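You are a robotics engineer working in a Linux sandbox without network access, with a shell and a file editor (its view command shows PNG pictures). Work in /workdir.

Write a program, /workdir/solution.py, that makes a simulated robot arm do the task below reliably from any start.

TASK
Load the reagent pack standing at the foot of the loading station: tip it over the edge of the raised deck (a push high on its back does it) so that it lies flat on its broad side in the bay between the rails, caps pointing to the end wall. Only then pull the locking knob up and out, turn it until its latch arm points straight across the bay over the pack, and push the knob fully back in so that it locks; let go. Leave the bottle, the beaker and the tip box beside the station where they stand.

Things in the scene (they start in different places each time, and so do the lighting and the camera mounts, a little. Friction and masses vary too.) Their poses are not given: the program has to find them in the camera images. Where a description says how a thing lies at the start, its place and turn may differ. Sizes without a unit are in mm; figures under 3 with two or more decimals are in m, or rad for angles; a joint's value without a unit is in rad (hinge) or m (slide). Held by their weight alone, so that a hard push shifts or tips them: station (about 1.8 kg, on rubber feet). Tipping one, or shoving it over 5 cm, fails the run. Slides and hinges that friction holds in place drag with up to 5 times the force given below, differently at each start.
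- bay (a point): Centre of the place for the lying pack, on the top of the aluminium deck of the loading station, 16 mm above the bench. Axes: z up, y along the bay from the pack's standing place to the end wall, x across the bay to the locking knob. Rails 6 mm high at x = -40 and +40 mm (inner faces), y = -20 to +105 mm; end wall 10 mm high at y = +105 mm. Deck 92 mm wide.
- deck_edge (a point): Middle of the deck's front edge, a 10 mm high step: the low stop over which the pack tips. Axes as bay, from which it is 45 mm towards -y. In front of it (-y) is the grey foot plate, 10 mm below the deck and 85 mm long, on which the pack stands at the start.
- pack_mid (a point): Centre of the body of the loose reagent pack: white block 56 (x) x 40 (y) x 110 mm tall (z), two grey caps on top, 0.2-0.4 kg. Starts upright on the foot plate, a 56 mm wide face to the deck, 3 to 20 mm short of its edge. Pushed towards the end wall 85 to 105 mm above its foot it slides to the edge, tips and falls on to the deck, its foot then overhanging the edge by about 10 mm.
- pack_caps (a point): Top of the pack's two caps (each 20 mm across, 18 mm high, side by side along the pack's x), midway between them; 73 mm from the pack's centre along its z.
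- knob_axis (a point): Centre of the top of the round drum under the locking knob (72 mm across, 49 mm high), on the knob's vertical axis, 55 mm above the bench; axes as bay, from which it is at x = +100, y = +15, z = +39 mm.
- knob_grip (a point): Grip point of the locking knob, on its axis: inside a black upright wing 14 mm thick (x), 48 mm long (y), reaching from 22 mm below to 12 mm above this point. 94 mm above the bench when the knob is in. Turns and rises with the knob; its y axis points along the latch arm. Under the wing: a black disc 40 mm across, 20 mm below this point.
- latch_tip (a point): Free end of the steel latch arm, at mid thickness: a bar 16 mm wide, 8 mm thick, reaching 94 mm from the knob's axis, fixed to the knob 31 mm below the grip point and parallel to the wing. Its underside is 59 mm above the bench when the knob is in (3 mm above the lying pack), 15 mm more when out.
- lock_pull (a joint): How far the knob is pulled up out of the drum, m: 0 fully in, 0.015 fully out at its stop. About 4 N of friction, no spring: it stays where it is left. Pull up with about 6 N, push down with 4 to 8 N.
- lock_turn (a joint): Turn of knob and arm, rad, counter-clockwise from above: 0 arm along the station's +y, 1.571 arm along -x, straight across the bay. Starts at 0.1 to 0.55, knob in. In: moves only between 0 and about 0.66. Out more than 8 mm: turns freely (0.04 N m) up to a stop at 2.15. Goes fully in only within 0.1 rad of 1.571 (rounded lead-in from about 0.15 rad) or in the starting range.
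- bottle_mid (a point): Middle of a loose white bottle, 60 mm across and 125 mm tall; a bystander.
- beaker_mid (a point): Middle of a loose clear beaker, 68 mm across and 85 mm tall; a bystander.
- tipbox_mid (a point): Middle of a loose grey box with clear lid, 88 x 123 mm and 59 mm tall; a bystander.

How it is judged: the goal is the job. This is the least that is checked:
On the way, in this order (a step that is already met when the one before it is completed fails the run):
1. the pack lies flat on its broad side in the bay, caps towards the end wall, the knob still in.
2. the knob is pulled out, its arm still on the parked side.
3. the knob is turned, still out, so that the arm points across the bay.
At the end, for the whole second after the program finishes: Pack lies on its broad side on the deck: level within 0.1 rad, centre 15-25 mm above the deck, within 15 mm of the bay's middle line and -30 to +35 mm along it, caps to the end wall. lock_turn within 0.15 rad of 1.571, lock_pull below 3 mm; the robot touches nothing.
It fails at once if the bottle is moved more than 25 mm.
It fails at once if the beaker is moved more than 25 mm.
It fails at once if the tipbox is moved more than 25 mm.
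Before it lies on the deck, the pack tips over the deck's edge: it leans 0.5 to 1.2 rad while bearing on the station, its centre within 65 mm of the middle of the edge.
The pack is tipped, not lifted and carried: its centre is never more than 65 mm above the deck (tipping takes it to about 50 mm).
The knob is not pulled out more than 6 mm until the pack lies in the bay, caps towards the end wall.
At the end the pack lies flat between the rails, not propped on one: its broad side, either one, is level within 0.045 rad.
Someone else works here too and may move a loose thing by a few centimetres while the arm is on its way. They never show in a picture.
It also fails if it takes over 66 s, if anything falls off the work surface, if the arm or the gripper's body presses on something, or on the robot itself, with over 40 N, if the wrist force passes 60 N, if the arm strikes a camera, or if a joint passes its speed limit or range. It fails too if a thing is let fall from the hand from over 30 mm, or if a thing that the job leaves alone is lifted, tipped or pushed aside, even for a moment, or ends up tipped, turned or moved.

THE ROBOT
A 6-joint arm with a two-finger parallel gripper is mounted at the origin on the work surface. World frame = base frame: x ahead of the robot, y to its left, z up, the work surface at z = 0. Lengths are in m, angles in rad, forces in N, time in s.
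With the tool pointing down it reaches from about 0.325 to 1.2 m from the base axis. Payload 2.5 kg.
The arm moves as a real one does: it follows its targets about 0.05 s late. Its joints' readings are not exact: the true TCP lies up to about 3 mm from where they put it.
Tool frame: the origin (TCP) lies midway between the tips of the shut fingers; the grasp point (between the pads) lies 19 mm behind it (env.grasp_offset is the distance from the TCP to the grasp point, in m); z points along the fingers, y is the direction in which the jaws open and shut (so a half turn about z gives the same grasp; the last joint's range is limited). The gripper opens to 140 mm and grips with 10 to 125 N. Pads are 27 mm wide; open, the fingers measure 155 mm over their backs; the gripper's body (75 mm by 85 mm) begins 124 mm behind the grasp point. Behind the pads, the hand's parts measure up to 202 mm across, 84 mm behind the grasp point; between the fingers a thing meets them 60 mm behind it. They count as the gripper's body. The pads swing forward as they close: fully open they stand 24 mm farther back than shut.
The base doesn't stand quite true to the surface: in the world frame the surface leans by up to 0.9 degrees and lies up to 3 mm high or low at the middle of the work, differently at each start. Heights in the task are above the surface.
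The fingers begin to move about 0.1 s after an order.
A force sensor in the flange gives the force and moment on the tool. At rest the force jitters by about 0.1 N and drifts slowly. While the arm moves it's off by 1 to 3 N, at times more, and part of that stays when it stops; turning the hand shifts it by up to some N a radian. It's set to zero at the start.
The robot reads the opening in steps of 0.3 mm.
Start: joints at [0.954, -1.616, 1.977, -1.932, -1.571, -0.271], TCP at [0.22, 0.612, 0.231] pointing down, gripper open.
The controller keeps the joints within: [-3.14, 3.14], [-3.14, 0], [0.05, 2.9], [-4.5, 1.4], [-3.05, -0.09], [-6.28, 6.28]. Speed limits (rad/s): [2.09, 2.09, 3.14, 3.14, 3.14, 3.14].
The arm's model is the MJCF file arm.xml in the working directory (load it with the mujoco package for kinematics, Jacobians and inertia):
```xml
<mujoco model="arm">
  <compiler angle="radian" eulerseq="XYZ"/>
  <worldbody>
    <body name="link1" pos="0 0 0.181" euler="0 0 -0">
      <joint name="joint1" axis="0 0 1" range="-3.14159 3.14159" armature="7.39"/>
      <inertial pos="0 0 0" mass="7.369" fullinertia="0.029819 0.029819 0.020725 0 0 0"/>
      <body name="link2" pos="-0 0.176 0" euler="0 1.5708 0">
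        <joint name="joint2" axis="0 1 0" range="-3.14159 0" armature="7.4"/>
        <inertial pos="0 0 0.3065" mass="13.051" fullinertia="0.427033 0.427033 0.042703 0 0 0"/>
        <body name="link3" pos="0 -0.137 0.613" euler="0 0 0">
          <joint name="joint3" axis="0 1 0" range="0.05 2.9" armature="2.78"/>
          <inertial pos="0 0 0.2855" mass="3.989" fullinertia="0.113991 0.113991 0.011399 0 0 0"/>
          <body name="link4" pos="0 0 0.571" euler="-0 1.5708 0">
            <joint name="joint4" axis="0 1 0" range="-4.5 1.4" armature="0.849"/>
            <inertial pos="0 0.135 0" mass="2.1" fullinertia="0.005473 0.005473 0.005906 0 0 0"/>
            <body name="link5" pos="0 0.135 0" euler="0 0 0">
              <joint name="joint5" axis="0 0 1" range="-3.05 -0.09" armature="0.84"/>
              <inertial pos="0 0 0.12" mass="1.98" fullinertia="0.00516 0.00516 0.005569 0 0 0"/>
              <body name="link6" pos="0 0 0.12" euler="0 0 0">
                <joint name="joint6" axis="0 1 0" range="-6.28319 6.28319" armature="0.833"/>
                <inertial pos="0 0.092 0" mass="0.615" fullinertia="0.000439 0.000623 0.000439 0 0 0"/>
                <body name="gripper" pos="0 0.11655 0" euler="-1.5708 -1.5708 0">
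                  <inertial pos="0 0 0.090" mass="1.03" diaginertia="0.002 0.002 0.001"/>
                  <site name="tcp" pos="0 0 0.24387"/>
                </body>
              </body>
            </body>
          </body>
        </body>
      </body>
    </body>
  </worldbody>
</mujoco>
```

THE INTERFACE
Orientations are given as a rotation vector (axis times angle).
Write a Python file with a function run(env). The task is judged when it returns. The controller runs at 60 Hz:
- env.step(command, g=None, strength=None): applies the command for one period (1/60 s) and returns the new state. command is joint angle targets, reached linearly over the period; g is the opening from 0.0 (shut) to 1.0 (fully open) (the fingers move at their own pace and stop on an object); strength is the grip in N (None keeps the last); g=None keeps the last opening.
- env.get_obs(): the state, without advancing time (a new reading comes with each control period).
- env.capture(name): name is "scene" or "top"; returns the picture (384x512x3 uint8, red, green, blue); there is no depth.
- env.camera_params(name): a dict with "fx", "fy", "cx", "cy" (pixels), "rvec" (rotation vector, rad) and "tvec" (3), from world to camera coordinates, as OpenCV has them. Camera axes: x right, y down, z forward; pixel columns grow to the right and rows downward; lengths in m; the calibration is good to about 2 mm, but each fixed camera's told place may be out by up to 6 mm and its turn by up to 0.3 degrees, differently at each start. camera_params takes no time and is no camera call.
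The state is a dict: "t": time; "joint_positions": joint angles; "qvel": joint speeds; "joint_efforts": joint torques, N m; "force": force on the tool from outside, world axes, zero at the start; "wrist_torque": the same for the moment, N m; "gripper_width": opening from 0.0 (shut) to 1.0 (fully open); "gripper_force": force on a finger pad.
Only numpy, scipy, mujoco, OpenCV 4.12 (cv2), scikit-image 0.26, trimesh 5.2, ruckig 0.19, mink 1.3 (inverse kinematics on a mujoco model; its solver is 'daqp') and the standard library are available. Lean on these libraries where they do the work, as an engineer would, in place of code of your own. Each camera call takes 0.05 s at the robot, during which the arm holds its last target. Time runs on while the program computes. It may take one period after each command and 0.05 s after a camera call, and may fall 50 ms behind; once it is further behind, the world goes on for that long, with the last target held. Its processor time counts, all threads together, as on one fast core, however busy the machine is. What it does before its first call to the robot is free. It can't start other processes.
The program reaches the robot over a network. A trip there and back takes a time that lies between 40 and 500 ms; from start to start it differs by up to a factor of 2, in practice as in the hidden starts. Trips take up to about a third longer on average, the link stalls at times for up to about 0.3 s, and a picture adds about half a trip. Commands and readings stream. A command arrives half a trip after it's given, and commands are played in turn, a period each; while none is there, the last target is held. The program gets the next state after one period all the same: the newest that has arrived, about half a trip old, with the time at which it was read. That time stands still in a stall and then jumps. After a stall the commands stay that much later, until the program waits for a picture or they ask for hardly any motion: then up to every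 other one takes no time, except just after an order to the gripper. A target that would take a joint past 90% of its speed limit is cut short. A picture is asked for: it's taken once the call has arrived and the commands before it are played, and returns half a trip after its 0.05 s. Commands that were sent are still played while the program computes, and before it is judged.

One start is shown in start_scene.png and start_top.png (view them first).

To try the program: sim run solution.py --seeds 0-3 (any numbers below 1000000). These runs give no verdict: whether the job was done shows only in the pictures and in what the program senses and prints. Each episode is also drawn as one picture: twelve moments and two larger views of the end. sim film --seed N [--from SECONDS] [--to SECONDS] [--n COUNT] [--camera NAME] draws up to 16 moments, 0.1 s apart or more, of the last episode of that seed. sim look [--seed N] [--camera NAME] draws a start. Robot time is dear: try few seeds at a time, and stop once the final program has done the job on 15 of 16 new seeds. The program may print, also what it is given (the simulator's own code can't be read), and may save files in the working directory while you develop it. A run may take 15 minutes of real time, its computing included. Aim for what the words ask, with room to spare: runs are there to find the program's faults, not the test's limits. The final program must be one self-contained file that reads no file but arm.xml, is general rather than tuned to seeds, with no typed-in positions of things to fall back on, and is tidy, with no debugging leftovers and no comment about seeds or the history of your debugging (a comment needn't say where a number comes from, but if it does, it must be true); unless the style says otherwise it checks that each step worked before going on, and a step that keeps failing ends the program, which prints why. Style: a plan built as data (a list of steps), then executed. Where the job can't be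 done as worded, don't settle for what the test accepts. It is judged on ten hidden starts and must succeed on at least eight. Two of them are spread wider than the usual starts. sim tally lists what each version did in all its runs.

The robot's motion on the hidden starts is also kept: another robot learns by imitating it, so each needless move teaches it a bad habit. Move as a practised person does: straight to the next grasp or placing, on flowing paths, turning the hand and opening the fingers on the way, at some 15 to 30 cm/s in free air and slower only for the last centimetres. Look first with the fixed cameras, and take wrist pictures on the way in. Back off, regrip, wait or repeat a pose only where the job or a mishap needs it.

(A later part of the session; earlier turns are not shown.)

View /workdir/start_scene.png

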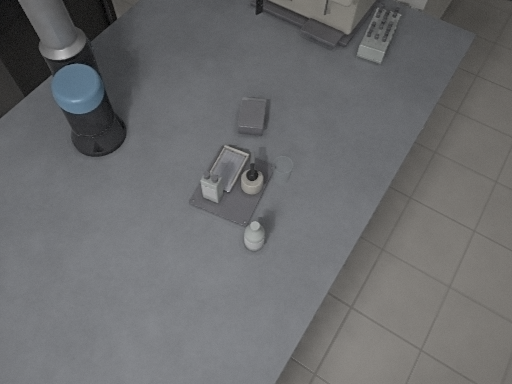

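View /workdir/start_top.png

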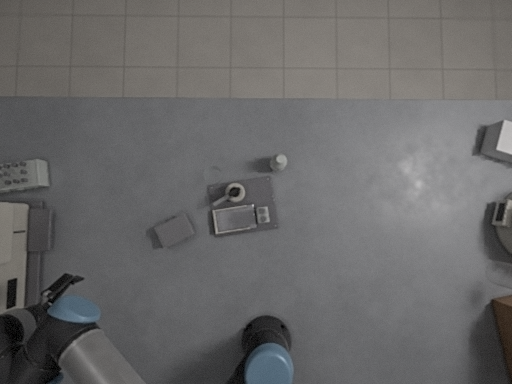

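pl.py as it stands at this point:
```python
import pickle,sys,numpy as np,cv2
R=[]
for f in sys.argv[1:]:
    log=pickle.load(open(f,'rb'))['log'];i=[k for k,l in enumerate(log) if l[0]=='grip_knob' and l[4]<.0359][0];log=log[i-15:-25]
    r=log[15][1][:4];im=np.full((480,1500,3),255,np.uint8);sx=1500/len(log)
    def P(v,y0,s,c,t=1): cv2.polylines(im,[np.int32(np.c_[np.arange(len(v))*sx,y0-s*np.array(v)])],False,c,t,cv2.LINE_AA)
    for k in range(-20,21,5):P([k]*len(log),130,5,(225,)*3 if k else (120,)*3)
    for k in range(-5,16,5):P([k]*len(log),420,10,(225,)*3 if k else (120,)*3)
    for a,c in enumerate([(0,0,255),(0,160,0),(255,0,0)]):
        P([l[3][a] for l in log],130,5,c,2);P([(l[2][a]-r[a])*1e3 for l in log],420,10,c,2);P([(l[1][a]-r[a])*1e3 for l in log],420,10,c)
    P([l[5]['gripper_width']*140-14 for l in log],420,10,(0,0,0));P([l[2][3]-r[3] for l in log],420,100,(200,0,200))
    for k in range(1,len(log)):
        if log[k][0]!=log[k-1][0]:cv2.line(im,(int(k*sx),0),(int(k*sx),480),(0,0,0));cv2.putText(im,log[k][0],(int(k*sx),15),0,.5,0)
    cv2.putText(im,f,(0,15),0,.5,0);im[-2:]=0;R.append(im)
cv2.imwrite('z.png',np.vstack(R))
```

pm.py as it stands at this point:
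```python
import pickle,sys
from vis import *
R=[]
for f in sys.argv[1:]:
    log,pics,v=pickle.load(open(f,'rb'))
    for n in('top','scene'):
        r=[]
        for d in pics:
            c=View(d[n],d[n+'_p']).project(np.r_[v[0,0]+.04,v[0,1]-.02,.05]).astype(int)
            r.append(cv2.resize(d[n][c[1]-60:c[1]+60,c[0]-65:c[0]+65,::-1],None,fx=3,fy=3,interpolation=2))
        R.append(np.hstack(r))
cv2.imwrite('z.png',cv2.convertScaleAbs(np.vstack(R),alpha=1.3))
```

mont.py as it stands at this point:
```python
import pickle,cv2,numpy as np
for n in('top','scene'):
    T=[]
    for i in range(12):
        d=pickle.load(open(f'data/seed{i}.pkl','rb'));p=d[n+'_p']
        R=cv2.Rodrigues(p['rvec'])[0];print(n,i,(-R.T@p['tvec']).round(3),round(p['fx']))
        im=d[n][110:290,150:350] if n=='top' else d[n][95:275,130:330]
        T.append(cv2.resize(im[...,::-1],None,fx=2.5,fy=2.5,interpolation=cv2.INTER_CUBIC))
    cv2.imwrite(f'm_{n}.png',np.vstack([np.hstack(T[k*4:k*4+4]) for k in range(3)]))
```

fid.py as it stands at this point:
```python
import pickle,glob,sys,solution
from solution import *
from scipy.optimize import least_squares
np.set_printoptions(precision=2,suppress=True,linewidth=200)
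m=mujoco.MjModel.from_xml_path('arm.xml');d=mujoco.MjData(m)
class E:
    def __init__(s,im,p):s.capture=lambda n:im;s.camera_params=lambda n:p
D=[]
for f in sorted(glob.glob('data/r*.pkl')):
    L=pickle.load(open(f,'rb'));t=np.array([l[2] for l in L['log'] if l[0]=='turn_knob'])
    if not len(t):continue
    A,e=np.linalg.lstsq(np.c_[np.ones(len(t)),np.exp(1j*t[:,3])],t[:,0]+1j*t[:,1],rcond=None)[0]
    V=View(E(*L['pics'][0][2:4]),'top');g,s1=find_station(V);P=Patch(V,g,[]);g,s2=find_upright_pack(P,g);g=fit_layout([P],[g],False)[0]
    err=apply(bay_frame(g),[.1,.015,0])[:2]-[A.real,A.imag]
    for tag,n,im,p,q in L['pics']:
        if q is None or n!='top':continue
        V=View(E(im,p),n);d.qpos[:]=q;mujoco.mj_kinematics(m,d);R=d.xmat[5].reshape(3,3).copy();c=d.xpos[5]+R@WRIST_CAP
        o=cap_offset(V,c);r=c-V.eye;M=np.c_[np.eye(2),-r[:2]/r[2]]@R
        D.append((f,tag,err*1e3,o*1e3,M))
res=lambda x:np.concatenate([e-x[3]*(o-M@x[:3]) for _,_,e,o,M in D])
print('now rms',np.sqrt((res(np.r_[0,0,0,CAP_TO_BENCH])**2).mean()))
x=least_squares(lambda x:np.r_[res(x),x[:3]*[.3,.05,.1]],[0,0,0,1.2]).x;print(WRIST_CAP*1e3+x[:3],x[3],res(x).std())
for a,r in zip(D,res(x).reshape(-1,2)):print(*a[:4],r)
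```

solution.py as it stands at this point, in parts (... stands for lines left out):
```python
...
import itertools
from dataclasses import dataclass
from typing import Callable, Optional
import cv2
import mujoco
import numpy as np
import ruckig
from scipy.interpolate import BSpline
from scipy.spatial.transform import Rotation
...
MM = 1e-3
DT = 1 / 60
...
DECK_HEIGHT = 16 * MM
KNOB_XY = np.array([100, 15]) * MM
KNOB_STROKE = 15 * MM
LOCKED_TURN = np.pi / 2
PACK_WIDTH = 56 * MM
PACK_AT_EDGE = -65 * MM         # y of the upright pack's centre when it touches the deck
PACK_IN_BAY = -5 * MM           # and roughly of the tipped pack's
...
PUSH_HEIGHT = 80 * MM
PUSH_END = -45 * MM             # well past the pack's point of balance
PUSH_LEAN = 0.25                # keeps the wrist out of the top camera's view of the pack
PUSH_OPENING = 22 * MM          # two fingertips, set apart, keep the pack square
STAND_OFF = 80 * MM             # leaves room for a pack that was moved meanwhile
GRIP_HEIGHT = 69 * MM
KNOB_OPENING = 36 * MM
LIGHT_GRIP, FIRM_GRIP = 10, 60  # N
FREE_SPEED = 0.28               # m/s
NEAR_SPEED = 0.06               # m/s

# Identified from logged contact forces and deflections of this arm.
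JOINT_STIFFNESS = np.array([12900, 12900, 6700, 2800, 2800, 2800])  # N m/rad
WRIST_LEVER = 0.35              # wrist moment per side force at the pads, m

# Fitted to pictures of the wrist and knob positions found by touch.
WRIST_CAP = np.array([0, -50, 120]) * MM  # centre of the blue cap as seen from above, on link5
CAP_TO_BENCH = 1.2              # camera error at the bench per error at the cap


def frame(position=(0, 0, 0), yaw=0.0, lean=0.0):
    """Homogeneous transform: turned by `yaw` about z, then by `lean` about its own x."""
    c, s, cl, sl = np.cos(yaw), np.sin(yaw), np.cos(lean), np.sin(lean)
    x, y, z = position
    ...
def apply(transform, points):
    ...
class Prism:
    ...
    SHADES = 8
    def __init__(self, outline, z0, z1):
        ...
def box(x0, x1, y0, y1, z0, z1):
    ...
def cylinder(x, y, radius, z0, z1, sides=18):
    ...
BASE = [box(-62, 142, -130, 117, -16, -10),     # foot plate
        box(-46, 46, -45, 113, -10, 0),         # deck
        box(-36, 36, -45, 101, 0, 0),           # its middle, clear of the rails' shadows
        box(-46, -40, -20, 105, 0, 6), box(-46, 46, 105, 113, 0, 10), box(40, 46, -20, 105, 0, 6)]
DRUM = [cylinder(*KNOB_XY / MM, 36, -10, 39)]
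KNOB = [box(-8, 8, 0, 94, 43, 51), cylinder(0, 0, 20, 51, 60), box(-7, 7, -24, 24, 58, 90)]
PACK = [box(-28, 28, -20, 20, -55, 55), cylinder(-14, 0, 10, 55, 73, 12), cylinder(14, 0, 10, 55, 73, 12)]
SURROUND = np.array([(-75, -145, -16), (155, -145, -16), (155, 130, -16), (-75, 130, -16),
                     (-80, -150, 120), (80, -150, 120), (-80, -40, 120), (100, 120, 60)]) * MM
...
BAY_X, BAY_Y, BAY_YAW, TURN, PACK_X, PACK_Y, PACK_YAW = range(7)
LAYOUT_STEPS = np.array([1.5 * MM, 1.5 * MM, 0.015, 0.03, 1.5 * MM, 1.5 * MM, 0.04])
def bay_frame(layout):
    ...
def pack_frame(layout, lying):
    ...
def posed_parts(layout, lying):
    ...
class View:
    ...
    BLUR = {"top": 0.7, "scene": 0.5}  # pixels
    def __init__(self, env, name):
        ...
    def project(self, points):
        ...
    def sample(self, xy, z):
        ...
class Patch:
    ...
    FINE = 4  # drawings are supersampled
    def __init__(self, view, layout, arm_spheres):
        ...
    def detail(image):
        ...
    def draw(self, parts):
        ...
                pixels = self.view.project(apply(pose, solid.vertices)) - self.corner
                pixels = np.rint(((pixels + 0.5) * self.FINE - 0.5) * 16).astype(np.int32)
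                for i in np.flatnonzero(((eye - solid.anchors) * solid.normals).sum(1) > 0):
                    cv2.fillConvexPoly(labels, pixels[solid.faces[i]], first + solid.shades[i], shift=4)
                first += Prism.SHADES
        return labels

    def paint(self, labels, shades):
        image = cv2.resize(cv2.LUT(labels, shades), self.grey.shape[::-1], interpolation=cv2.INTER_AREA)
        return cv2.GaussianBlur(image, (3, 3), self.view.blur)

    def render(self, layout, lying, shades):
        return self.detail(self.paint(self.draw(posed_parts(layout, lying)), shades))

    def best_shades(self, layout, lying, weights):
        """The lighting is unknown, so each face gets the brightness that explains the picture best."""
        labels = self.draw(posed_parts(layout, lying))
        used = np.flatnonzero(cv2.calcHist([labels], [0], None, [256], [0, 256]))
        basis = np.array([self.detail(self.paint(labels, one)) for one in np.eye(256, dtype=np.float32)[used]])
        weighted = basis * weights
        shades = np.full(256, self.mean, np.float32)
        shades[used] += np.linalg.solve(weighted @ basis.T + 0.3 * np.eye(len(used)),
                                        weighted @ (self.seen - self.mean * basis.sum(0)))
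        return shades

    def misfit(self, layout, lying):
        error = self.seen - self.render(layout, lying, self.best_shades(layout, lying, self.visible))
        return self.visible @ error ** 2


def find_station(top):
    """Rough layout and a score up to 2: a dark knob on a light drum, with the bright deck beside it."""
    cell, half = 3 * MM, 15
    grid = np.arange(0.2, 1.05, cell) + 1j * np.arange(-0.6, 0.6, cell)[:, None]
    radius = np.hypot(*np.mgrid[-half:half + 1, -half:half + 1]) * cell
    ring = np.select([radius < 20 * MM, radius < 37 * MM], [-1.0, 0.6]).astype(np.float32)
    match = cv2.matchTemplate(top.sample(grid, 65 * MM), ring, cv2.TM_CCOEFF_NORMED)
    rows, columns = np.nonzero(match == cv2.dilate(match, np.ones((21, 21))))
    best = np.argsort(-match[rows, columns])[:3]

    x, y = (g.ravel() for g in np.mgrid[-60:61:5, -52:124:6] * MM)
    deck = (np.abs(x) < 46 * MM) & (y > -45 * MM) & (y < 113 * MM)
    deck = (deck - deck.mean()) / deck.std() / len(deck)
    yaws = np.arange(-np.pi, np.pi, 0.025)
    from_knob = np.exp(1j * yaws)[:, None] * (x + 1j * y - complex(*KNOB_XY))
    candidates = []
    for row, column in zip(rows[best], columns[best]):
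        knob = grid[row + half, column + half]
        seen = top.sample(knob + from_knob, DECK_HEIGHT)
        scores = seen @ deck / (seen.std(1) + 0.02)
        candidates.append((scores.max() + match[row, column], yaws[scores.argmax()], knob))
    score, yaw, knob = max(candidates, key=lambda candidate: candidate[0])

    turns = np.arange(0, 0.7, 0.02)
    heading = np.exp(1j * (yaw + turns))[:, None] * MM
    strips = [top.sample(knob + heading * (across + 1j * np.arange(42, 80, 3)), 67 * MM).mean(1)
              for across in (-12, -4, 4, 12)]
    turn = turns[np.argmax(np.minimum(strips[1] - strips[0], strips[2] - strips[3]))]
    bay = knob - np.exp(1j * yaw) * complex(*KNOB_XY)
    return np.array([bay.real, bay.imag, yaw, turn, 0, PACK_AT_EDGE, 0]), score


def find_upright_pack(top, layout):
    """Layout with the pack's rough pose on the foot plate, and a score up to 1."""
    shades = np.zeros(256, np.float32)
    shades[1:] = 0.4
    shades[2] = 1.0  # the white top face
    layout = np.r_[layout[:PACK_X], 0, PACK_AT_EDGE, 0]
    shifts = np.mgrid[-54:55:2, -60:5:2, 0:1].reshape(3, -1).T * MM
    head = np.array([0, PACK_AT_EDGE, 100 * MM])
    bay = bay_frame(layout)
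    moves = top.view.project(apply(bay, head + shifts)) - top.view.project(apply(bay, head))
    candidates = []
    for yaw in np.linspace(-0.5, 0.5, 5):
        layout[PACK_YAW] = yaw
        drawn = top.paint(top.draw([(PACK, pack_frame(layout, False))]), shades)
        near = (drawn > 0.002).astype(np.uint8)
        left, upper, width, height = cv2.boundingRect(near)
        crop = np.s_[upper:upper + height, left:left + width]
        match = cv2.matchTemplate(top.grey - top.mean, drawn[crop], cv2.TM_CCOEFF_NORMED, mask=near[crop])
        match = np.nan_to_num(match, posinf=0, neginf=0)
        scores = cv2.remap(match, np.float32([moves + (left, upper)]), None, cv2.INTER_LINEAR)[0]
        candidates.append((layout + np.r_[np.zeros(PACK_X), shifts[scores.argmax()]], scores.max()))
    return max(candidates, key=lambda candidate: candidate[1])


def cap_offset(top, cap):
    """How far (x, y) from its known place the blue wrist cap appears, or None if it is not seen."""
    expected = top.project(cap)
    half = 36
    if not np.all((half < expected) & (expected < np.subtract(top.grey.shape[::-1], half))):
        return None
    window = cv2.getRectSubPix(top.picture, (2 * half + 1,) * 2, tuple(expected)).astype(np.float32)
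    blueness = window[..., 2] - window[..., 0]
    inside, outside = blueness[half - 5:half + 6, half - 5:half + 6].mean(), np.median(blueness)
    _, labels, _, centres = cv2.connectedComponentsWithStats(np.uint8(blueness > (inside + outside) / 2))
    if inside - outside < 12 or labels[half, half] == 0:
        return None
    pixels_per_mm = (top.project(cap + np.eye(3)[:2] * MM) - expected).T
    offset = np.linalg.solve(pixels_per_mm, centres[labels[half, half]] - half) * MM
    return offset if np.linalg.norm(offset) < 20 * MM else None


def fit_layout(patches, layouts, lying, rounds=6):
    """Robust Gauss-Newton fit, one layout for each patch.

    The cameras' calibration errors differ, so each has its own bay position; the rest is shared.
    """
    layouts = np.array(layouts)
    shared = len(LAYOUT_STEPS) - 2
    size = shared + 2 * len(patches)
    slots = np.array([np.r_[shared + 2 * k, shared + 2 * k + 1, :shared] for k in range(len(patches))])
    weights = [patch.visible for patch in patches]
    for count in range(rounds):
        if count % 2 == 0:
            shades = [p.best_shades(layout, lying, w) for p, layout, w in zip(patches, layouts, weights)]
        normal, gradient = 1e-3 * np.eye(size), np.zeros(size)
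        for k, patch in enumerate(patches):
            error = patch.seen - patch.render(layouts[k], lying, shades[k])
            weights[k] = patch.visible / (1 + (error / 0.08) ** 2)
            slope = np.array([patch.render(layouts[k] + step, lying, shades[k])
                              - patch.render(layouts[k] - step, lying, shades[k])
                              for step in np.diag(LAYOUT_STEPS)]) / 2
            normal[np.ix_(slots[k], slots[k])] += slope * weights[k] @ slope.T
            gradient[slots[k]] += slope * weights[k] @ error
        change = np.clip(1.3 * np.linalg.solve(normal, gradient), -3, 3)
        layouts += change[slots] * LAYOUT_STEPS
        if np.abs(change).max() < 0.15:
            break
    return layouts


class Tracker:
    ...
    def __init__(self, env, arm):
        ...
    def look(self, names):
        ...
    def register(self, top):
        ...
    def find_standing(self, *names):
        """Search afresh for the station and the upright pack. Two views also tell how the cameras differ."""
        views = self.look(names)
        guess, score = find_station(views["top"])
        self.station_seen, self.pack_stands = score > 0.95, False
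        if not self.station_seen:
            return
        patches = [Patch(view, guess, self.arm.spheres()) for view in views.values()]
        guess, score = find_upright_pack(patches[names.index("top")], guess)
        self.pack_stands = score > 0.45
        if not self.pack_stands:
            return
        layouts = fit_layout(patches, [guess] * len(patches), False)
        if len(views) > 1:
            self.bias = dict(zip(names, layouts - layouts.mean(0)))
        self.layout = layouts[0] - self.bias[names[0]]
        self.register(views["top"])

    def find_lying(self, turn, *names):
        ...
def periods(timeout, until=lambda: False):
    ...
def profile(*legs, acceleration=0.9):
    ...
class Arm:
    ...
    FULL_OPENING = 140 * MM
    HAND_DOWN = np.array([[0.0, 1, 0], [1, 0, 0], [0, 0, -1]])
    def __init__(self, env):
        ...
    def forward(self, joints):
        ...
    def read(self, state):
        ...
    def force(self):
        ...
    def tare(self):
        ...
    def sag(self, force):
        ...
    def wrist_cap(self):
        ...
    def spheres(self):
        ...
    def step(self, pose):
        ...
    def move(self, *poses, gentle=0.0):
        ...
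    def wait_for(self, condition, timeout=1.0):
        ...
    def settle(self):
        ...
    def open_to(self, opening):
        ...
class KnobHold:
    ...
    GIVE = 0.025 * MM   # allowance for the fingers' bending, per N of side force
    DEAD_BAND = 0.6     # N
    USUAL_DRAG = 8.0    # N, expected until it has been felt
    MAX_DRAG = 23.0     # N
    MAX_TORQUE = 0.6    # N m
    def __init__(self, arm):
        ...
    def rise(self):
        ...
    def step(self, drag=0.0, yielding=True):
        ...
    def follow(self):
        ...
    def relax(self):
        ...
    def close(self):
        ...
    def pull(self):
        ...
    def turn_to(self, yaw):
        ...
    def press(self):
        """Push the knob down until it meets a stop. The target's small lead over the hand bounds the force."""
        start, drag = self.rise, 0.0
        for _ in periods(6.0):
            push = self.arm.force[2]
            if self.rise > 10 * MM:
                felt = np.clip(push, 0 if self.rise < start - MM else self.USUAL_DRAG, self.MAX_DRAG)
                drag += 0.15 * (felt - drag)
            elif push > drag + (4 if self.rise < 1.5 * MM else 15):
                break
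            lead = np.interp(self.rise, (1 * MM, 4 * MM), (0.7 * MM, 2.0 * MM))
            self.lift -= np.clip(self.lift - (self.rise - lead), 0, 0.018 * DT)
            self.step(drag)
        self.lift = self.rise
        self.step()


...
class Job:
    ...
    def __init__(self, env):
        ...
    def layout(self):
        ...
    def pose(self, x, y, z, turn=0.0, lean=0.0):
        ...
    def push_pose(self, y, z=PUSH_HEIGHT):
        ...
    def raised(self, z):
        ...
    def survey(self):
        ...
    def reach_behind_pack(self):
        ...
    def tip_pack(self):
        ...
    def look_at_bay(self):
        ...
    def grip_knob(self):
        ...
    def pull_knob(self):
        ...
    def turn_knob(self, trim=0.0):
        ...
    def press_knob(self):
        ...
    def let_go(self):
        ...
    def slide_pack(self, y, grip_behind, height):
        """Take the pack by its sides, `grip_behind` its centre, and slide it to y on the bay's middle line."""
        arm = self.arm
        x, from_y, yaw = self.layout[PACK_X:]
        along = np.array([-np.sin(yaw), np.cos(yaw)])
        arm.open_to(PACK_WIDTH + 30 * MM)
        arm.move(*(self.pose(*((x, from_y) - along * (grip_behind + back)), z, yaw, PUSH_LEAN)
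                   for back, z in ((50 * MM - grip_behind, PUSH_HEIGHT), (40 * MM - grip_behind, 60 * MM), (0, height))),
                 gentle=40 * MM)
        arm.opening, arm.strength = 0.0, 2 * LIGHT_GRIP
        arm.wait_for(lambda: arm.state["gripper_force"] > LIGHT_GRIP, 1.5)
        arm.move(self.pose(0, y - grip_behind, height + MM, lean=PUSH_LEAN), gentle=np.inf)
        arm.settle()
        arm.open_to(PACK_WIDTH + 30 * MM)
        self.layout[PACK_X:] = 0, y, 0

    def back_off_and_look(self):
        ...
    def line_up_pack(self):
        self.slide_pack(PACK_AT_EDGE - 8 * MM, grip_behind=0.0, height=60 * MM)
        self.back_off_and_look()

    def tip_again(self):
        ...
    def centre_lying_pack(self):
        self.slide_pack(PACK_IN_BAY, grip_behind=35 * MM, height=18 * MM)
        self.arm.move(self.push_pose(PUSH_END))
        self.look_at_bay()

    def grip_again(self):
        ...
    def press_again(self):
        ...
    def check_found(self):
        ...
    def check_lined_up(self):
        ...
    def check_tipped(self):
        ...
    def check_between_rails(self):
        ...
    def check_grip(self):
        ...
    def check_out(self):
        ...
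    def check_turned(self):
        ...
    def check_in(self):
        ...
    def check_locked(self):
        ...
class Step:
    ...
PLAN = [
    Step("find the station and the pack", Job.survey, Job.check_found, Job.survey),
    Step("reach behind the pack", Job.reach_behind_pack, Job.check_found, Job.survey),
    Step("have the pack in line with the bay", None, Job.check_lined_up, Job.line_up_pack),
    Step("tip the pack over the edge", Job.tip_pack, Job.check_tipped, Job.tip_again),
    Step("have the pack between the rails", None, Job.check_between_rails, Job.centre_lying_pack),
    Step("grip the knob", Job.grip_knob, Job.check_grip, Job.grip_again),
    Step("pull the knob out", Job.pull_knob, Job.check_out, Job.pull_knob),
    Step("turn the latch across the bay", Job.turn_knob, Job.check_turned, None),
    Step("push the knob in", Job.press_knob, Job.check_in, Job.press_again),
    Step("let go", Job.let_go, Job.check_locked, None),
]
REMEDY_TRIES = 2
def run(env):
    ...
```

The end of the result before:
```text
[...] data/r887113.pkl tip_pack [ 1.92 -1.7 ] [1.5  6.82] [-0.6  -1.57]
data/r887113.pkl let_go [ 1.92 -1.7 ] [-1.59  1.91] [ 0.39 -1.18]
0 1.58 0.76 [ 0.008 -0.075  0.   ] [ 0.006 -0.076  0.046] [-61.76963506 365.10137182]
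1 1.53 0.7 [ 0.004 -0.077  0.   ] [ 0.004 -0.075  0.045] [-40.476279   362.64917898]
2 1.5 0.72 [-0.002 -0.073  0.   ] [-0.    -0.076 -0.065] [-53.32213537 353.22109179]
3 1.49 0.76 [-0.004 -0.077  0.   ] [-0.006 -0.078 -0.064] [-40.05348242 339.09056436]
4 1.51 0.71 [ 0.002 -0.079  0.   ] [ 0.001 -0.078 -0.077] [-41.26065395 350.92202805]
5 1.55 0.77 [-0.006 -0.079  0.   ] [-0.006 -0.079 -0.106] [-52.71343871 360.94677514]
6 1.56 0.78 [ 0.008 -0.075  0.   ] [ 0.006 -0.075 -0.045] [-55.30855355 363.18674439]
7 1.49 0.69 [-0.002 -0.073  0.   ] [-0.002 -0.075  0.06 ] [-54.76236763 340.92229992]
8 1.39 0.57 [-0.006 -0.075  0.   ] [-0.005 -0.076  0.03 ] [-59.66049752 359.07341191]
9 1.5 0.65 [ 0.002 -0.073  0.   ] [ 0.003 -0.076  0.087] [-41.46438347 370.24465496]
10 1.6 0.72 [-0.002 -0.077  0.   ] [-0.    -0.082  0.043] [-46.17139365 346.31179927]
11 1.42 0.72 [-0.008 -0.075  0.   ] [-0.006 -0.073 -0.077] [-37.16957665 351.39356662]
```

```bash
cd /workdir; sed -i 's/np.array(\[0, -50, 120\])/np.array([-2, -40, 118])/; s/^CAP_TO_BENCH = 1.2 /CAP_TO_BENCH = 1.15/' solution.py; cat solution.py tail.py > dev.py; sim run dev.py --seeds 4-8 | tee out.txt; python pl.py $(grep -o 'data/r.*pkl' out.txt | head -4)
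```

View /workdir/z.png

```text
seed 4: ran (16.66 s, 0.39 s of it while the program computed)
  peaks (forces smoothed over 0.04 s; joint_speed as a share of its limit): {'wrist_N': 17.26, 'joint_speed': 0.44}
  printed:
    survey             t=0.0 [483.744   8.032  -0.293   0.52    0.55  -78.157  -0.085] 110
    reach_behind_pack  t=3.7 [491.349   4.054  -0.29    0.519   0.759 -77.866  -0.082] 110
    tip_pack           t=5.9 [491.451   4.863  -0.29    0.523  -2.985  -9.846  -0.013] 111
    grip_knob          t=9.9 side 10.9 fz -0.1..10.7 rise 0.0 w 11.5 off 0.0
    pull_knob          t=10.8 side 1.6 fz -7.2..2.6 rise 14.8 w 11.5 off 0.0
    turn_knob          t=12.9 side 0.8 fz -1.5..0.2 rise 14.9 w 11.5 off 1.0
    press_knob         t=14.2 side 3.1 fz -0.7..11.1 rise -0.2 w 11.5 off 1.0
    let_go             t=15.1 [491.436   5.427  -0.299   1.581  -3.537  -9.143  -0.012] 111
    The pack is loaded and the latch is locked.
    /workdir/data/r466158.pkl
seed 5: ran (17.42 s, 0.47 s of it while the program computed)
  peaks (forces smoothed over 0.04 s; joint_speed as a share of its limit): {'wrist_N': 22.21, 'joint_speed': 0.43}
  printed:
    survey             t=0.0 [458.242 120.517  -0.15    0.143  -5.974 -79.909  -0.118] 110
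    reach_behind_pack  t=3.6 [459.816 116.982  -0.151   0.126  -5.413 -78.817  -0.083] 110
    tip_pack           t=5.8 [459.744 116.988  -0.152   0.149   0.478  -3.084  -0.003] 111
    grip_knob          t=10.0 side 6.2 fz -0.1..9.5 rise 0.0 w 11.1 off 0.0
    pull_knob          t=11.1 side 2.4 fz -14.5..2.8 rise 14.7 w 11.1 off 0.0
    turn_knob          t=13.5 side 3.1 fz -4.5..-0.1 rise 14.8 w 11.1 off 2.3
    press_knob         t=14.9 side 3.2 fz -2.5..16.4 rise -0.3 w 11.1 off 2.3
    let_go             t=15.8 [460.172 116.912  -0.147   1.594   2.18   -2.706  -0.075] 111
    The pack is loaded and the latch is locked.
    /workdir/data/r037089.pkl
seed 6: ran (17.44 s, 0.45 s of it while the program computed)
  peaks (forces smoothed over 0.04 s; joint_speed as a share of its limit): {'wrist_N': 19.77, 'joint_speed': 0.37}
  printed:
    survey             t=0.0 [538.396  28.448  -0.078   0.411   4.914 -75.423  -0.052] 110
    reach_behind_pack  t=3.9 [540.62   26.717  -0.078   0.413   5.362 -75.038  -0.037] 110
    tip_pack           t=6.1 [541.672  26.332  -0.077   0.415   3.783 -11.247  -0.003] 111
    grip_knob          t=9.8 side 10.1 fz 0.0..8.4 rise 0.0 w 11.1 off 0.0
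    pull_knob          t=11.0 side 2.4 fz -11.2..2.4 rise 14.9 w 11.1 off 0.0
    turn_knob          t=13.1 side 1.0 fz -2.4..0.1 rise 15.0 w 11.1 off 0.8
    press_knob         t=14.8 side 4.0 fz -1.9..14.3 rise -0.3 w 11.1 off 0.8
    let_go             t=15.8 [541.713  26.994  -0.083   1.585   3.213 -11.008   0.015] 111
    The pack is loaded and the latch is locked.
    /workdir/data/r537353.pkl
seed 7: ran (17.39 s, 0.47 s of it while the program computed)
  peaks (forces smoothed over 0.04 s; joint_speed as a share of its limit): {'wrist_N': 22.87, 'joint_speed': 0.48}
  printed:
    survey             t=0.0 [435.795 -11.79   -0.193   0.462  -2.735 -74.797   0.081] 110
    reach_behind_pack  t=3.8 [436.546 -13.631  -0.192   0.453  -2.479 -75.001   0.059] 110
    tip_pack           t=6.0 [437.43  -13.196  -0.198   0.468  -2.875  -8.915  -0.022] 111
    grip_knob          t=9.8 side 3.9 fz -0.4..6.5 rise 0.0 w 11.1 off 0.0
    pull_knob          t=10.8 side 2.4 fz -14.9..2.7 rise 14.7 w 11.1 off 0.0
    turn_knob          t=13.0 side 2.2 fz -4.2..-0.8 rise 14.8 w 11.1 off 0.3
    press_knob         t=14.9 side 3.5 fz -3.2..16.4 rise -0.3 w 11.1 off 0.3
    let_go             t=15.8 [437.337 -12.882  -0.199   1.573  -2.774  -7.31   -0.024] 111
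    The pack is loaded and the latch is locked.
    /workdir/data/r295625.pkl
seed 8: ran (16.97 s, 0.34 s of it while the program computed)
  peaks (forces smoothed over 0.04 s; joint_speed as a share of its limit): {'wrist_N': 5.98, 'joint_speed': 0.38}
  printed:
    survey             t=0.0 [ 578.496 -161.207   -0.067    0.223   -2.75   -75.019    0.022] 110
    reach_behind_pack  t=4.5 [ 576.435 -152.72    -0.069    0.207   24.474 -133.234   -0.052] 110
    Correcting 'have the pack in line with the bay': the pack stands 24 mm aside, 68 mm from the edge, turned -0.05 rad.
    line_up_pack       t=10.8 [ 576.435 -152.72    -0.069    0.207    0.     -73.       0.   ] 100
    Correcting 'have the pack in line with the bay': no pack is seen standing on the foot plate.
    line_up_pack       t=15.4 [ 576.435 -152.72    -0.069    0.207    0.     -73.       0.   ] 100
    Stopped at 'have the pack in line with the bay': no pack is seen standing on the foot plate.
    /workdir/data/r719697.pkl
seed 4 drawn, picture: /workdir/pics/film_23_4.png
seed 5 drawn, picture: /workdir/pics/film_23_5.png
seed 6 drawn, picture: /workdir/pics/film_23_6.png
seed 7 drawn, picture: /workdir/pics/film_23_7.png
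seed 8 drawn, picture: /workdir/pics/film_23_8.png
5 run
```

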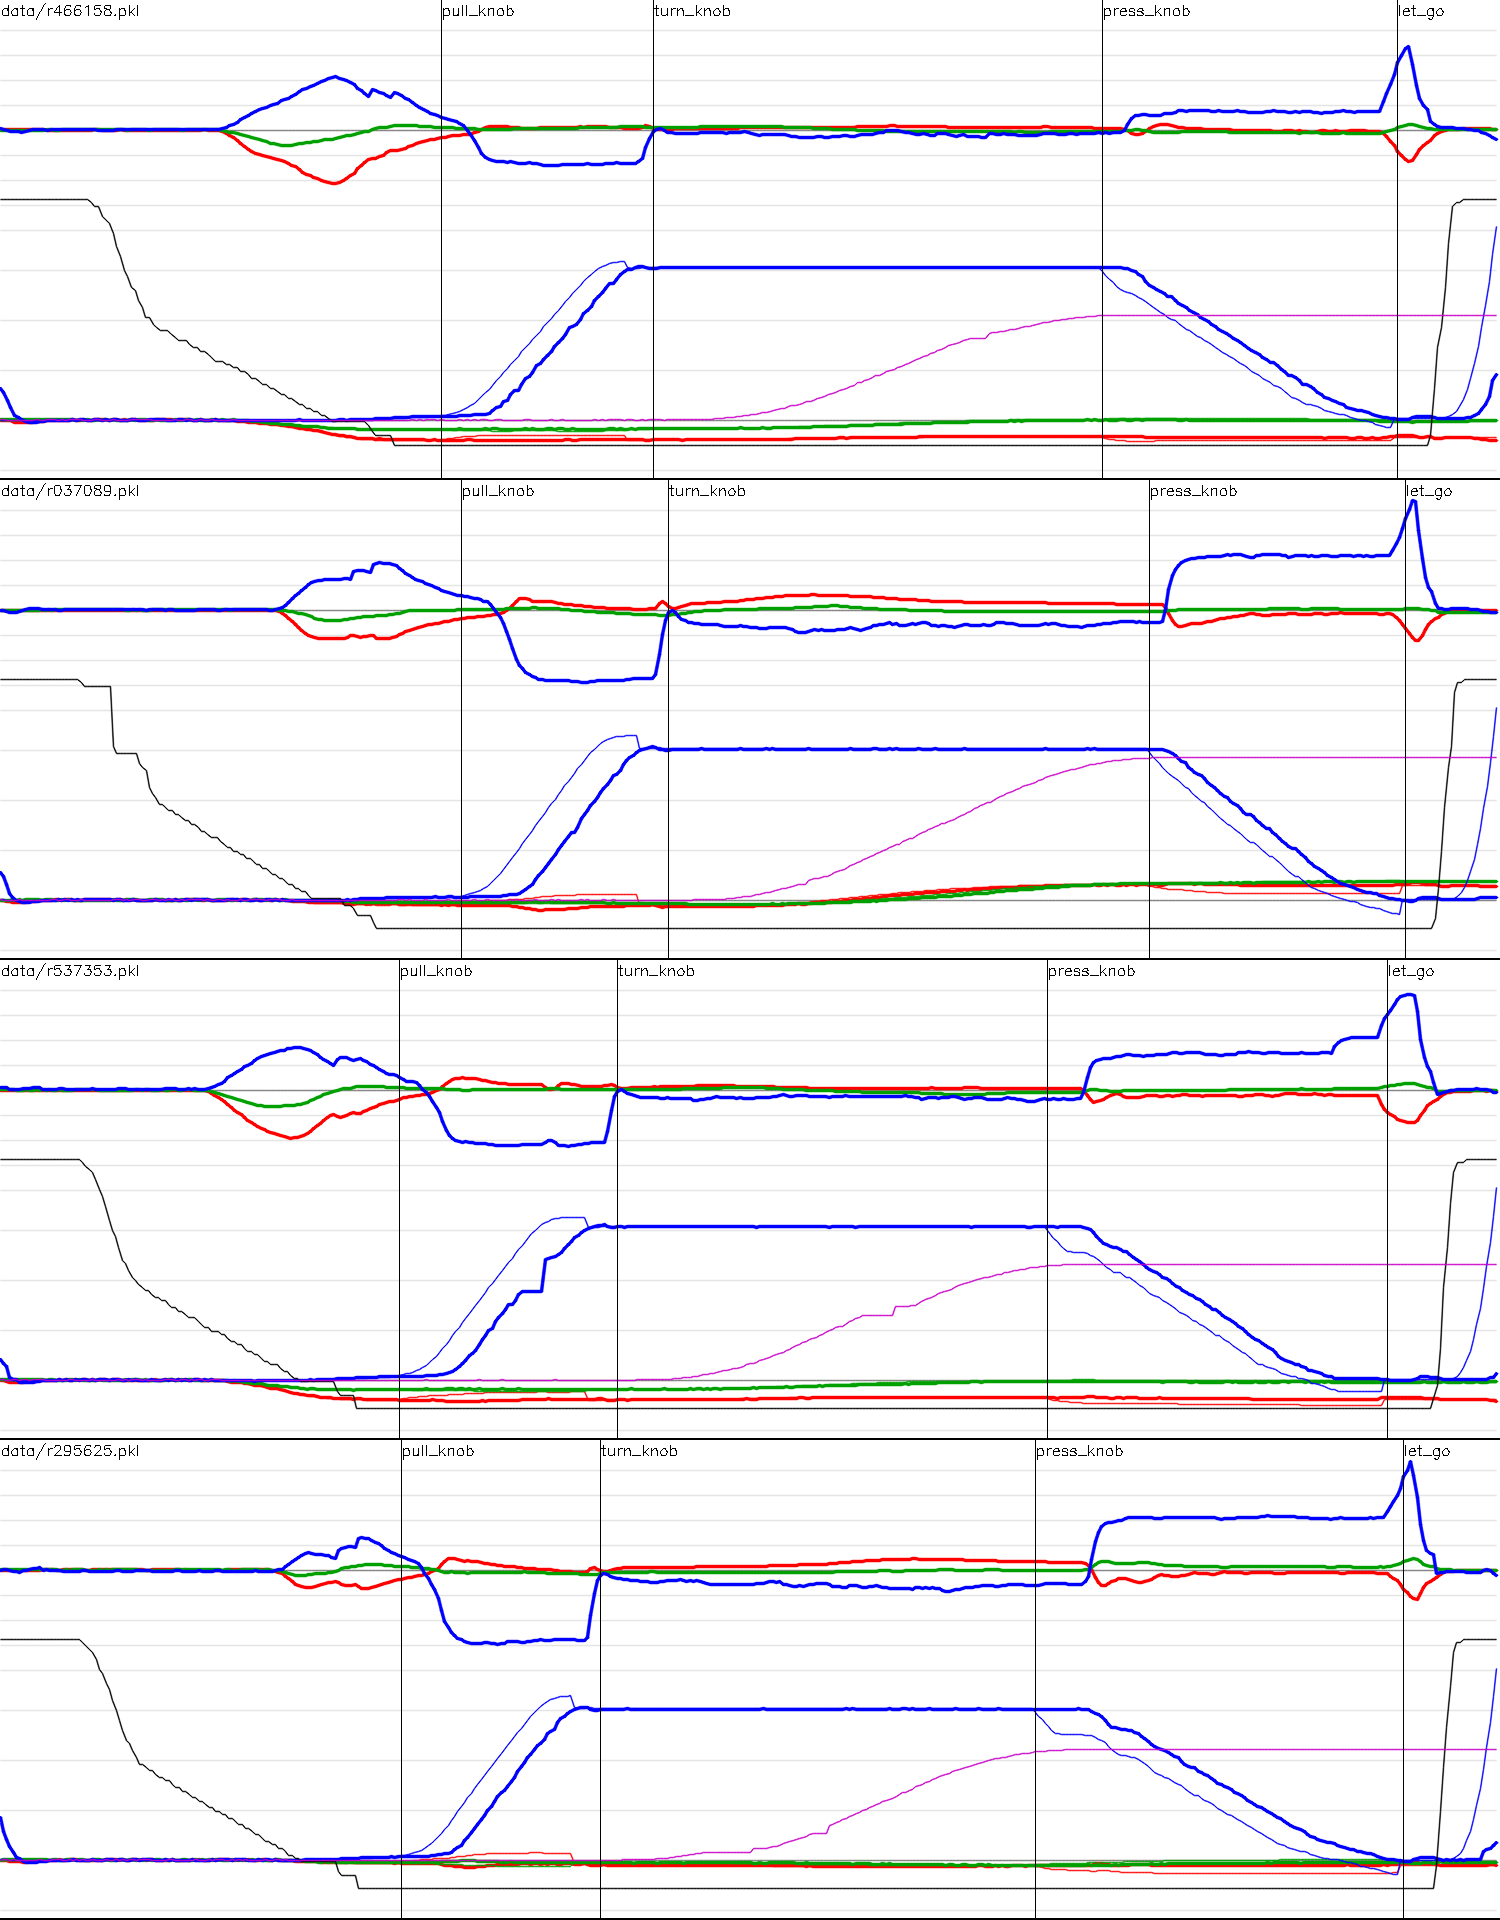

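```bash
cd /workdir; cat > pm.py <<'E'
import pickle,sys
from solution import *
class E:
    def __init__(s,im,p):s.capture=lambda n:im;s.camera_params=lambda n:p
R=[]
for f in sys.argv[1:]:
    L=pickle.load(open(f,'rb'))
    for tag,n,im,p,q in L['pics']:
        c=View(E(im,p),n).project(np.r_[L['lay'][:2]+(.04,-.03),.05]).astype(int)
        t=cv2.resize(im[c[1]-58:c[1]+58,c[0]-58:c[0]+58,::-1],(320,320),interpolation=2);cv2.putText(t,tag,(2,14),0,.5,(0,255,255));R.append(t)
R+=[R[0]*0]*(-len(R)%6)
cv2.imwrite('z.png',cv2.convertScaleAbs(np.vstack([np.hstack(R[i:i+6]) for i in range(0,len(R),6)]),alpha=1.3))
E
python pm.py data/r719697.pkl; python fid.py
```

View /workdir/z.png

```text
now rms 1.2085684048600531
[ -1.82 -40.65 117.41] 1.0472760346684529 1.0237852701549792
data/r037089.pkl reach_behind_pack [-0.7   3.01] [-1.42  4.33] [ 0.11 -1.6 ]
data/r037089.pkl tip_pack [-0.7   3.01] [-1.36  4.27] [ 0.02 -1.59]
data/r161695.pkl reach_behind_pack [7.62 3.59] [6.87 1.32] [-0.13  2.04]
data/r161695.pkl tip_pack [7.62 3.59] [6.72 2.57] [0.   0.74]
data/r161695.pkl let_go [7.62 3.59] [6.58 2.4 ] [0.29 1.  ]
data/r295625.pkl reach_behind_pack [-0.13  0.73] [ 0.38 -0.01] [-1.13  0.69]
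data/r295625.pkl tip_pack [-0.13  0.73] [-0.33  0.3 ] [-0.43  0.37]
data/r301788.pkl reach_behind_pack [-5.49 10.6 ] [-4.61  9.9 ] [-1.23  0.09]
data/r301788.pkl tip_pack [-5.49 10.6 ] [-5.27  9.77] [-0.59  0.22]
data/r301788.pkl let_go [-5.49 10.6 ] [-5.99  7.22] [0.19 2.97]
data/r466158.pkl reach_behind_pack [-4.39  2.05] [-5.93  2.51] [ 1.18 -0.63]
data/r466158.pkl tip_pack [-4.39  2.05] [-6.06  2.02] [ 1.28 -0.15]
data/r537353.pkl reach_behind_pack [-1.84  0.57] [-2.89  0.05] [0.6  0.36]
data/r537353.pkl tip_pack [-1.84  0.57] [-3.51  0.72] [ 1.22 -0.34]
data/r887113.pkl reach_behind_pack [ 1.92 -1.7 ] [ 2.49 -1.36] [-1.24 -0.41]
data/r887113.pkl tip_pack [ 1.92 -1.7 ] [ 2.08 -0.26] [-0.87 -1.54]
data/r887113.pkl let_go [ 1.92 -1.7 ] [ 1.17 -0.51] [ 0.13 -1.21]
```

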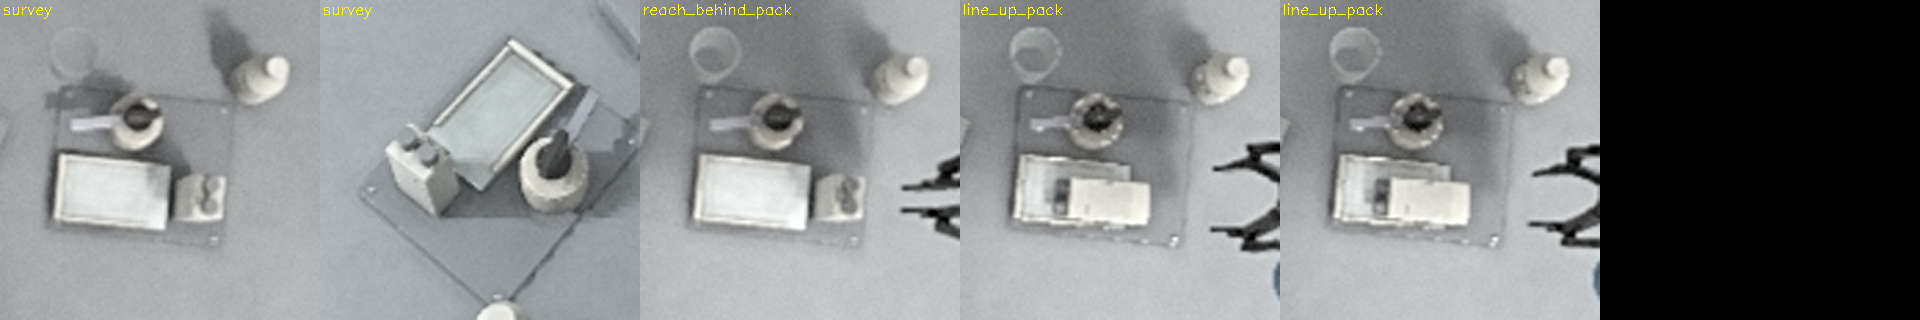

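```bash
cd /workdir; head -9 edit.py > eh.py; cat eh.py > edit2.py; cat >> edit2.py <<'E'
between('def find_upright_pack','def cap_offset','''def find_upright_pack(top, layout):
    """Layout with the pack's rough pose on the foot plate, and how much brighter than its ground it is.

    The pack is sought in what the bare station leaves unexplained: at the place where its faces,
    each with a brightness of its own, account for most of that.
    """
    layout = np.r_[layout[:PACK_X], 0, PACK_AT_EDGE, 0]
    bare = top.draw([part for part in posed_parts(layout, False) if part[0] is not PACK])
    rest = top.seen - top.paint(bare, top.best_shades(bare, top.visible))
    rest = np.maximum(rest * top.visible, -0.1).reshape(top.grey.shape)

    shifts = np.mgrid[-54:55:2, -56:3:2, 0:1].reshape(3, -1).T * MM
    head, bay = np.array([0, PACK_AT_EDGE, 100 * MM]), bay_frame(layout)
    moves = top.view.project(apply(bay, head + shifts)) - top.view.project(apply(bay, head))
    candidates = []
    for yaw in np.linspace(-0.5, 0.5, 5):
        layout[PACK_YAW] = yaw
        _, faces = top.layers(top.draw([(PACK, pack_frame(layout, False))]))
        faces = faces[1:].reshape(-1, *rest.shape)  # the white top comes first
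        left, upper, width, height = cv2.boundingRect(np.uint8(np.abs(faces).sum(0) > 1e-3))
        faces = faces[:, upper:upper + height, left:left + width].reshape(len(faces), -1)
        _, strengths, patterns = np.linalg.svd(faces, full_matrices=False)
        contrast, *explained = (
            cv2.remap(cv2.matchTemplate(rest, pattern.reshape(height, width), cv2.TM_CCORR),
                      np.float32([moves + (left, upper)]), None, cv2.INTER_LINEAR)[0]
            for pattern in (faces[0] / (faces[0] @ faces[0]), *patterns[strengths > 1]))
        scores = np.square(explained).sum(0) * (contrast > 0)
        best = scores.argmax()
        candidates.append((scores[best], layout + np.r_[np.zeros(PACK_X), shifts[best]], contrast[best]))
    return max(candidates, key=lambda candidate: candidate[0])[1:]


''')
between('    def paint(','def find_station','''    def paint(self, labels, shades):
        """What the camera would see of a drawing with these brightnesses."""
        image = cv2.resize(cv2.LUT(labels, shades), self.grey.shape[::-1], interpolation=cv2.INTER_AREA)
        return self.detail(cv2.GaussianBlur(image, (3, 3), self.view.blur))

    def render(self, layout, lying, shades):
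        return self.paint(self.draw(posed_parts(layout, lying)), shades)

    def layers(self, labels):
        """The labels in a drawing, and each one painted alone."""
        used = np.flatnonzero(cv2.calcHist([labels], [0], None, [256], [0, 256]))
        return used, np.array([self.paint(labels, one) for one in np.eye(256, dtype=np.float32)[used]])

    def best_shades(self, labels, weights):
        """The lighting is unknown, so each face gets the brightness that explains the picture best."""
        used, layers = self.layers(labels)
        weighted = layers * weights
        shades = np.full(256, self.mean, np.float32)
        shades[used] += np.linalg.solve(weighted @ layers.T + 0.3 * np.eye(len(used)),
                                        weighted @ (self.seen - self.mean * layers.sum(0)))
        return shades

    def misfit(self, layout, lying):
        labels = self.draw(posed_parts(layout, lying))
        return self.visible @ (self.seen - self.paint(labels, self.best_shades(labels, self.visible))) ** 2


''')
rep('''[p.best_shades(layout, lying, w) for p, layout, w in zip(patches, layouts, weights)]''','''[patch.best_shades(patch.draw(posed_parts(layout, lying)), weight)
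                      for patch, layout, weight in zip(patches, layouts, weights)]''')
rep('''guess, score = find_upright''','guess, contrast = find_upright')
rep('score > 0.45','contrast > 0.1')
rep('CAP_TO_BENCH = 1.15','CAP_TO_BENCH = 1.05')
rep('''        arm.move(self.pose(0, y - grip_behind, height + MM, lean=PUSH_LEAN), gentle=np.inf)
        arm.settle()
        arm.open_to(PACK_WIDTH + 30 * MM)
        self.layout[PACK_X:] = 0, y, 0
''','''        if abs(arm.width - PACK_WIDTH) < 12 * MM:
            arm.move(self.pose(0, y - grip_behind, height + MM, lean=PUSH_LEAN), gentle=np.inf)
            arm.settle()
            self.layout[PACK_X:] = 0, y, 0
        arm.open_to(PACK_WIDTH + 30 * MM)
''')
rep('''        self.slide_pack(PACK_AT_EDGE - 8 * MM''','''        if self.tracker.pack_stands:
            self.slide_pack(PACK_AT_EDGE - 8 * MM''')
rep('''        self.slide_pack(PACK_IN_BAY, grip_behind=35 * MM, height=18 * MM)
        self.arm.move(self.push_pose(PUSH_END))
''','''        if self.tracker.pack_lies:
            self.slide_pack(PACK_IN_BAY, grip_behind=35 * MM, height=18 * MM)
            self.arm.move(self.push_pose(PUSH_END))
''')
rep('(0.7 * MM, 2.0 * MM)','(0.9 * MM, 2.0 * MM)');rep('(4 if self.rise < 1.5','(3 if self.rise < 1.5')
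open('solution.py','w').write(s)
E
python edit2.py
cat > tp.py <<'E'
import pickle,glob,time
from solution import *
np.set_printoptions(precision=3,suppress=True,linewidth=200)
Q0=np.array([0.954,-1.616,1.977,-1.932,-1.571,-0.271])
class E:
    def __init__(s,im,p):s.capture=lambda n:im;s.camera_params=lambda n:p
    def get_obs(s):return dict(joint_positions=Q0,gripper_width=1,wrist_torque=np.zeros(3),force=np.zeros(3))
arm=Arm(E(0,0));C=[]
for i in range(12):
    d=pickle.load(open(f'data/seed{i}.pkl','rb'));C.append((i,d['top'],d['top_p'],Q0))
for f in glob.glob('data/r*.pkl'):
    C+=[(f,im,p,q) for tag,n,im,p,q in pickle.load(open(f,'rb'))['pics'] if tag=='reach_behind_pack']
def go(im,p):
    V=View(E(im,p),'top');g,s1=find_station(V);P=Patch(V,g,arm.spheres());g,s2=find_upright_pack(P,g);return V,fit_layout([P],[g],False)[0],s1,s2
rng=np.random.default_rng(0)
for f,im,p,q in C:
    arm.joints=q;t=time.process_time();V,g,s1,s2=go(im,p);t=time.process_time()-t
    pts=V.project(apply(pack_frame(g,False),np.vstack([s.vertices for s in PACK])));m=np.zeros(im.shape[:2],np.uint8);cv2.fillConvexPoly(m,cv2.convexHull(np.int32(np.rint(pts))),1)
    bg=im.copy();c=V.project(apply(bay_frame(g),[.08,-.1,-.01])).astype(int);bg[cv2.dilate(m,np.ones((3,3)))>0]=im[c[1],c[0]];out=[]
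    for k in range(6):
        sh=np.array([rng.uniform(-.035,.035),rng.uniform(-.03,0)]);h=g.copy();h[4:6]+=sh
        top=lambda g:V.project(apply(pack_frame(g,False),[0,0,.055]));M=np.c_[np.eye(2),top(h)-top(g)]
        a=cv2.warpAffine(np.float32(m),M,(512,384))[...,None];j=np.uint8(bg*(1-a)+a*cv2.warpAffine(im,M,(512,384),flags=2))
        out.append(np.linalg.norm(go(j,p)[1][4:6]-h[4:6])*1e3)
    print(f,'%.2f %.2f none %.2f t %.2f'%(s1,s2,go(bg,p)[3],t),g[4:],np.round(out,1))
E
OPENBLAS_NUM_THREADS=1 python tp.py
```

```text
0 1.58 0.33 none 0.08 t 0.09 [ 0.006 -0.078  0.038] [1.3 2.1 0.7 1.  0.3 2.3]
1 1.53 0.32 none 0.00 t 0.08 [ 0.004 -0.075  0.045] [1.  1.5 1.  0.4 1.2 1.2]
2 1.50 0.28 none 0.07 t 0.08 [ 0.001 -0.077 -0.066] [0.6 0.7 0.8 0.8 1.  0.9]
3 1.49 0.33 none 0.10 t 0.09 [-0.006 -0.079 -0.05 ] [0.7 2.2 2.9 2.6 0.5 1.2]
4 1.51 0.43 none 0.07 t 0.08 [ 0.001 -0.078 -0.077] [0.6 1.4 1.5 1.  0.4 1. ]
5 1.55 0.38 none 0.09 t 0.07 [-0.006 -0.079 -0.106] [0.7 1.  0.6 0.9 0.9 0.3]
6 1.56 0.35 none 0.05 t 0.08 [ 0.006 -0.075 -0.045] [1.  0.6 0.8 1.2 1.  0.7]
7 1.49 0.32 none 0.05 t 0.08 [-0.002 -0.075  0.06 ] [0.5 0.2 0.2 0.3 0.6 0.1]
8 1.39 0.20 none 0.02 t 0.07 [-0.005 -0.077  0.039] [1.3 3.  3.  2.7 3.1 2.6]
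9 1.50 0.22 none 0.09 t 0.09 [ 0.003 -0.076  0.087] [1.  4.5 6.7 2.  8.4 6.5]
10 1.60 0.19 none 0.08 t 0.09 [-0.001 -0.083  0.033] [4.  1.9 7.6 2.3 4.5 2.5]
11 1.42 0.33 none 0.04 t 0.11 [-0.006 -0.073 -0.077] [0.9 1.8 1.5 1.7 1.2 2.5]
data/r537353.pkl 1.54 0.35 none 0.08 t 0.08 [ 0.006 -0.075 -0.036] [0.4 1.6 1.3 0.5 1.6 1.3]
data/r466158.pkl 1.59 0.34 none 0.06 t 0.08 [ 0.001 -0.078 -0.082] [1.9 1.9 1.6 0.9 1.4 0.6]
data/r037089.pkl 1.51 0.35 none 0.10 t 0.07 [-0.005 -0.079 -0.084] [0.8 1.  0.8 0.4 0.8 0.6]
data/r161695.pkl 1.45 0.27 none 0.00 t 0.11 [ 0.001 -0.077 -0.074] [2.6 1.5 1.  1.5 1.1 2.3]
data/r295625.pkl 1.46 0.31 none 0.06 t 0.10 [-0.002 -0.075  0.061] [1.2 1.1 0.5 0.2 0.6 0.9]
data/r301788.pkl 1.52 0.30 none 0.09 t 0.10 [ 0.004 -0.075  0.061] [ 0.3  1.   0.4  1.3  1.  35.5]
data/r887113.pkl 1.49 0.32 none 0.11 t 0.08 [-0.006 -0.079 -0.037] [1.5 1.5 6.8 5.7 1.7 3. ]
data/r719697.pkl 1.55 0.20 none 0.09 t 0.09 [-0.002 -0.077  0.046] [2.4 5.8 0.8 0.5 2.1 0.9]
```

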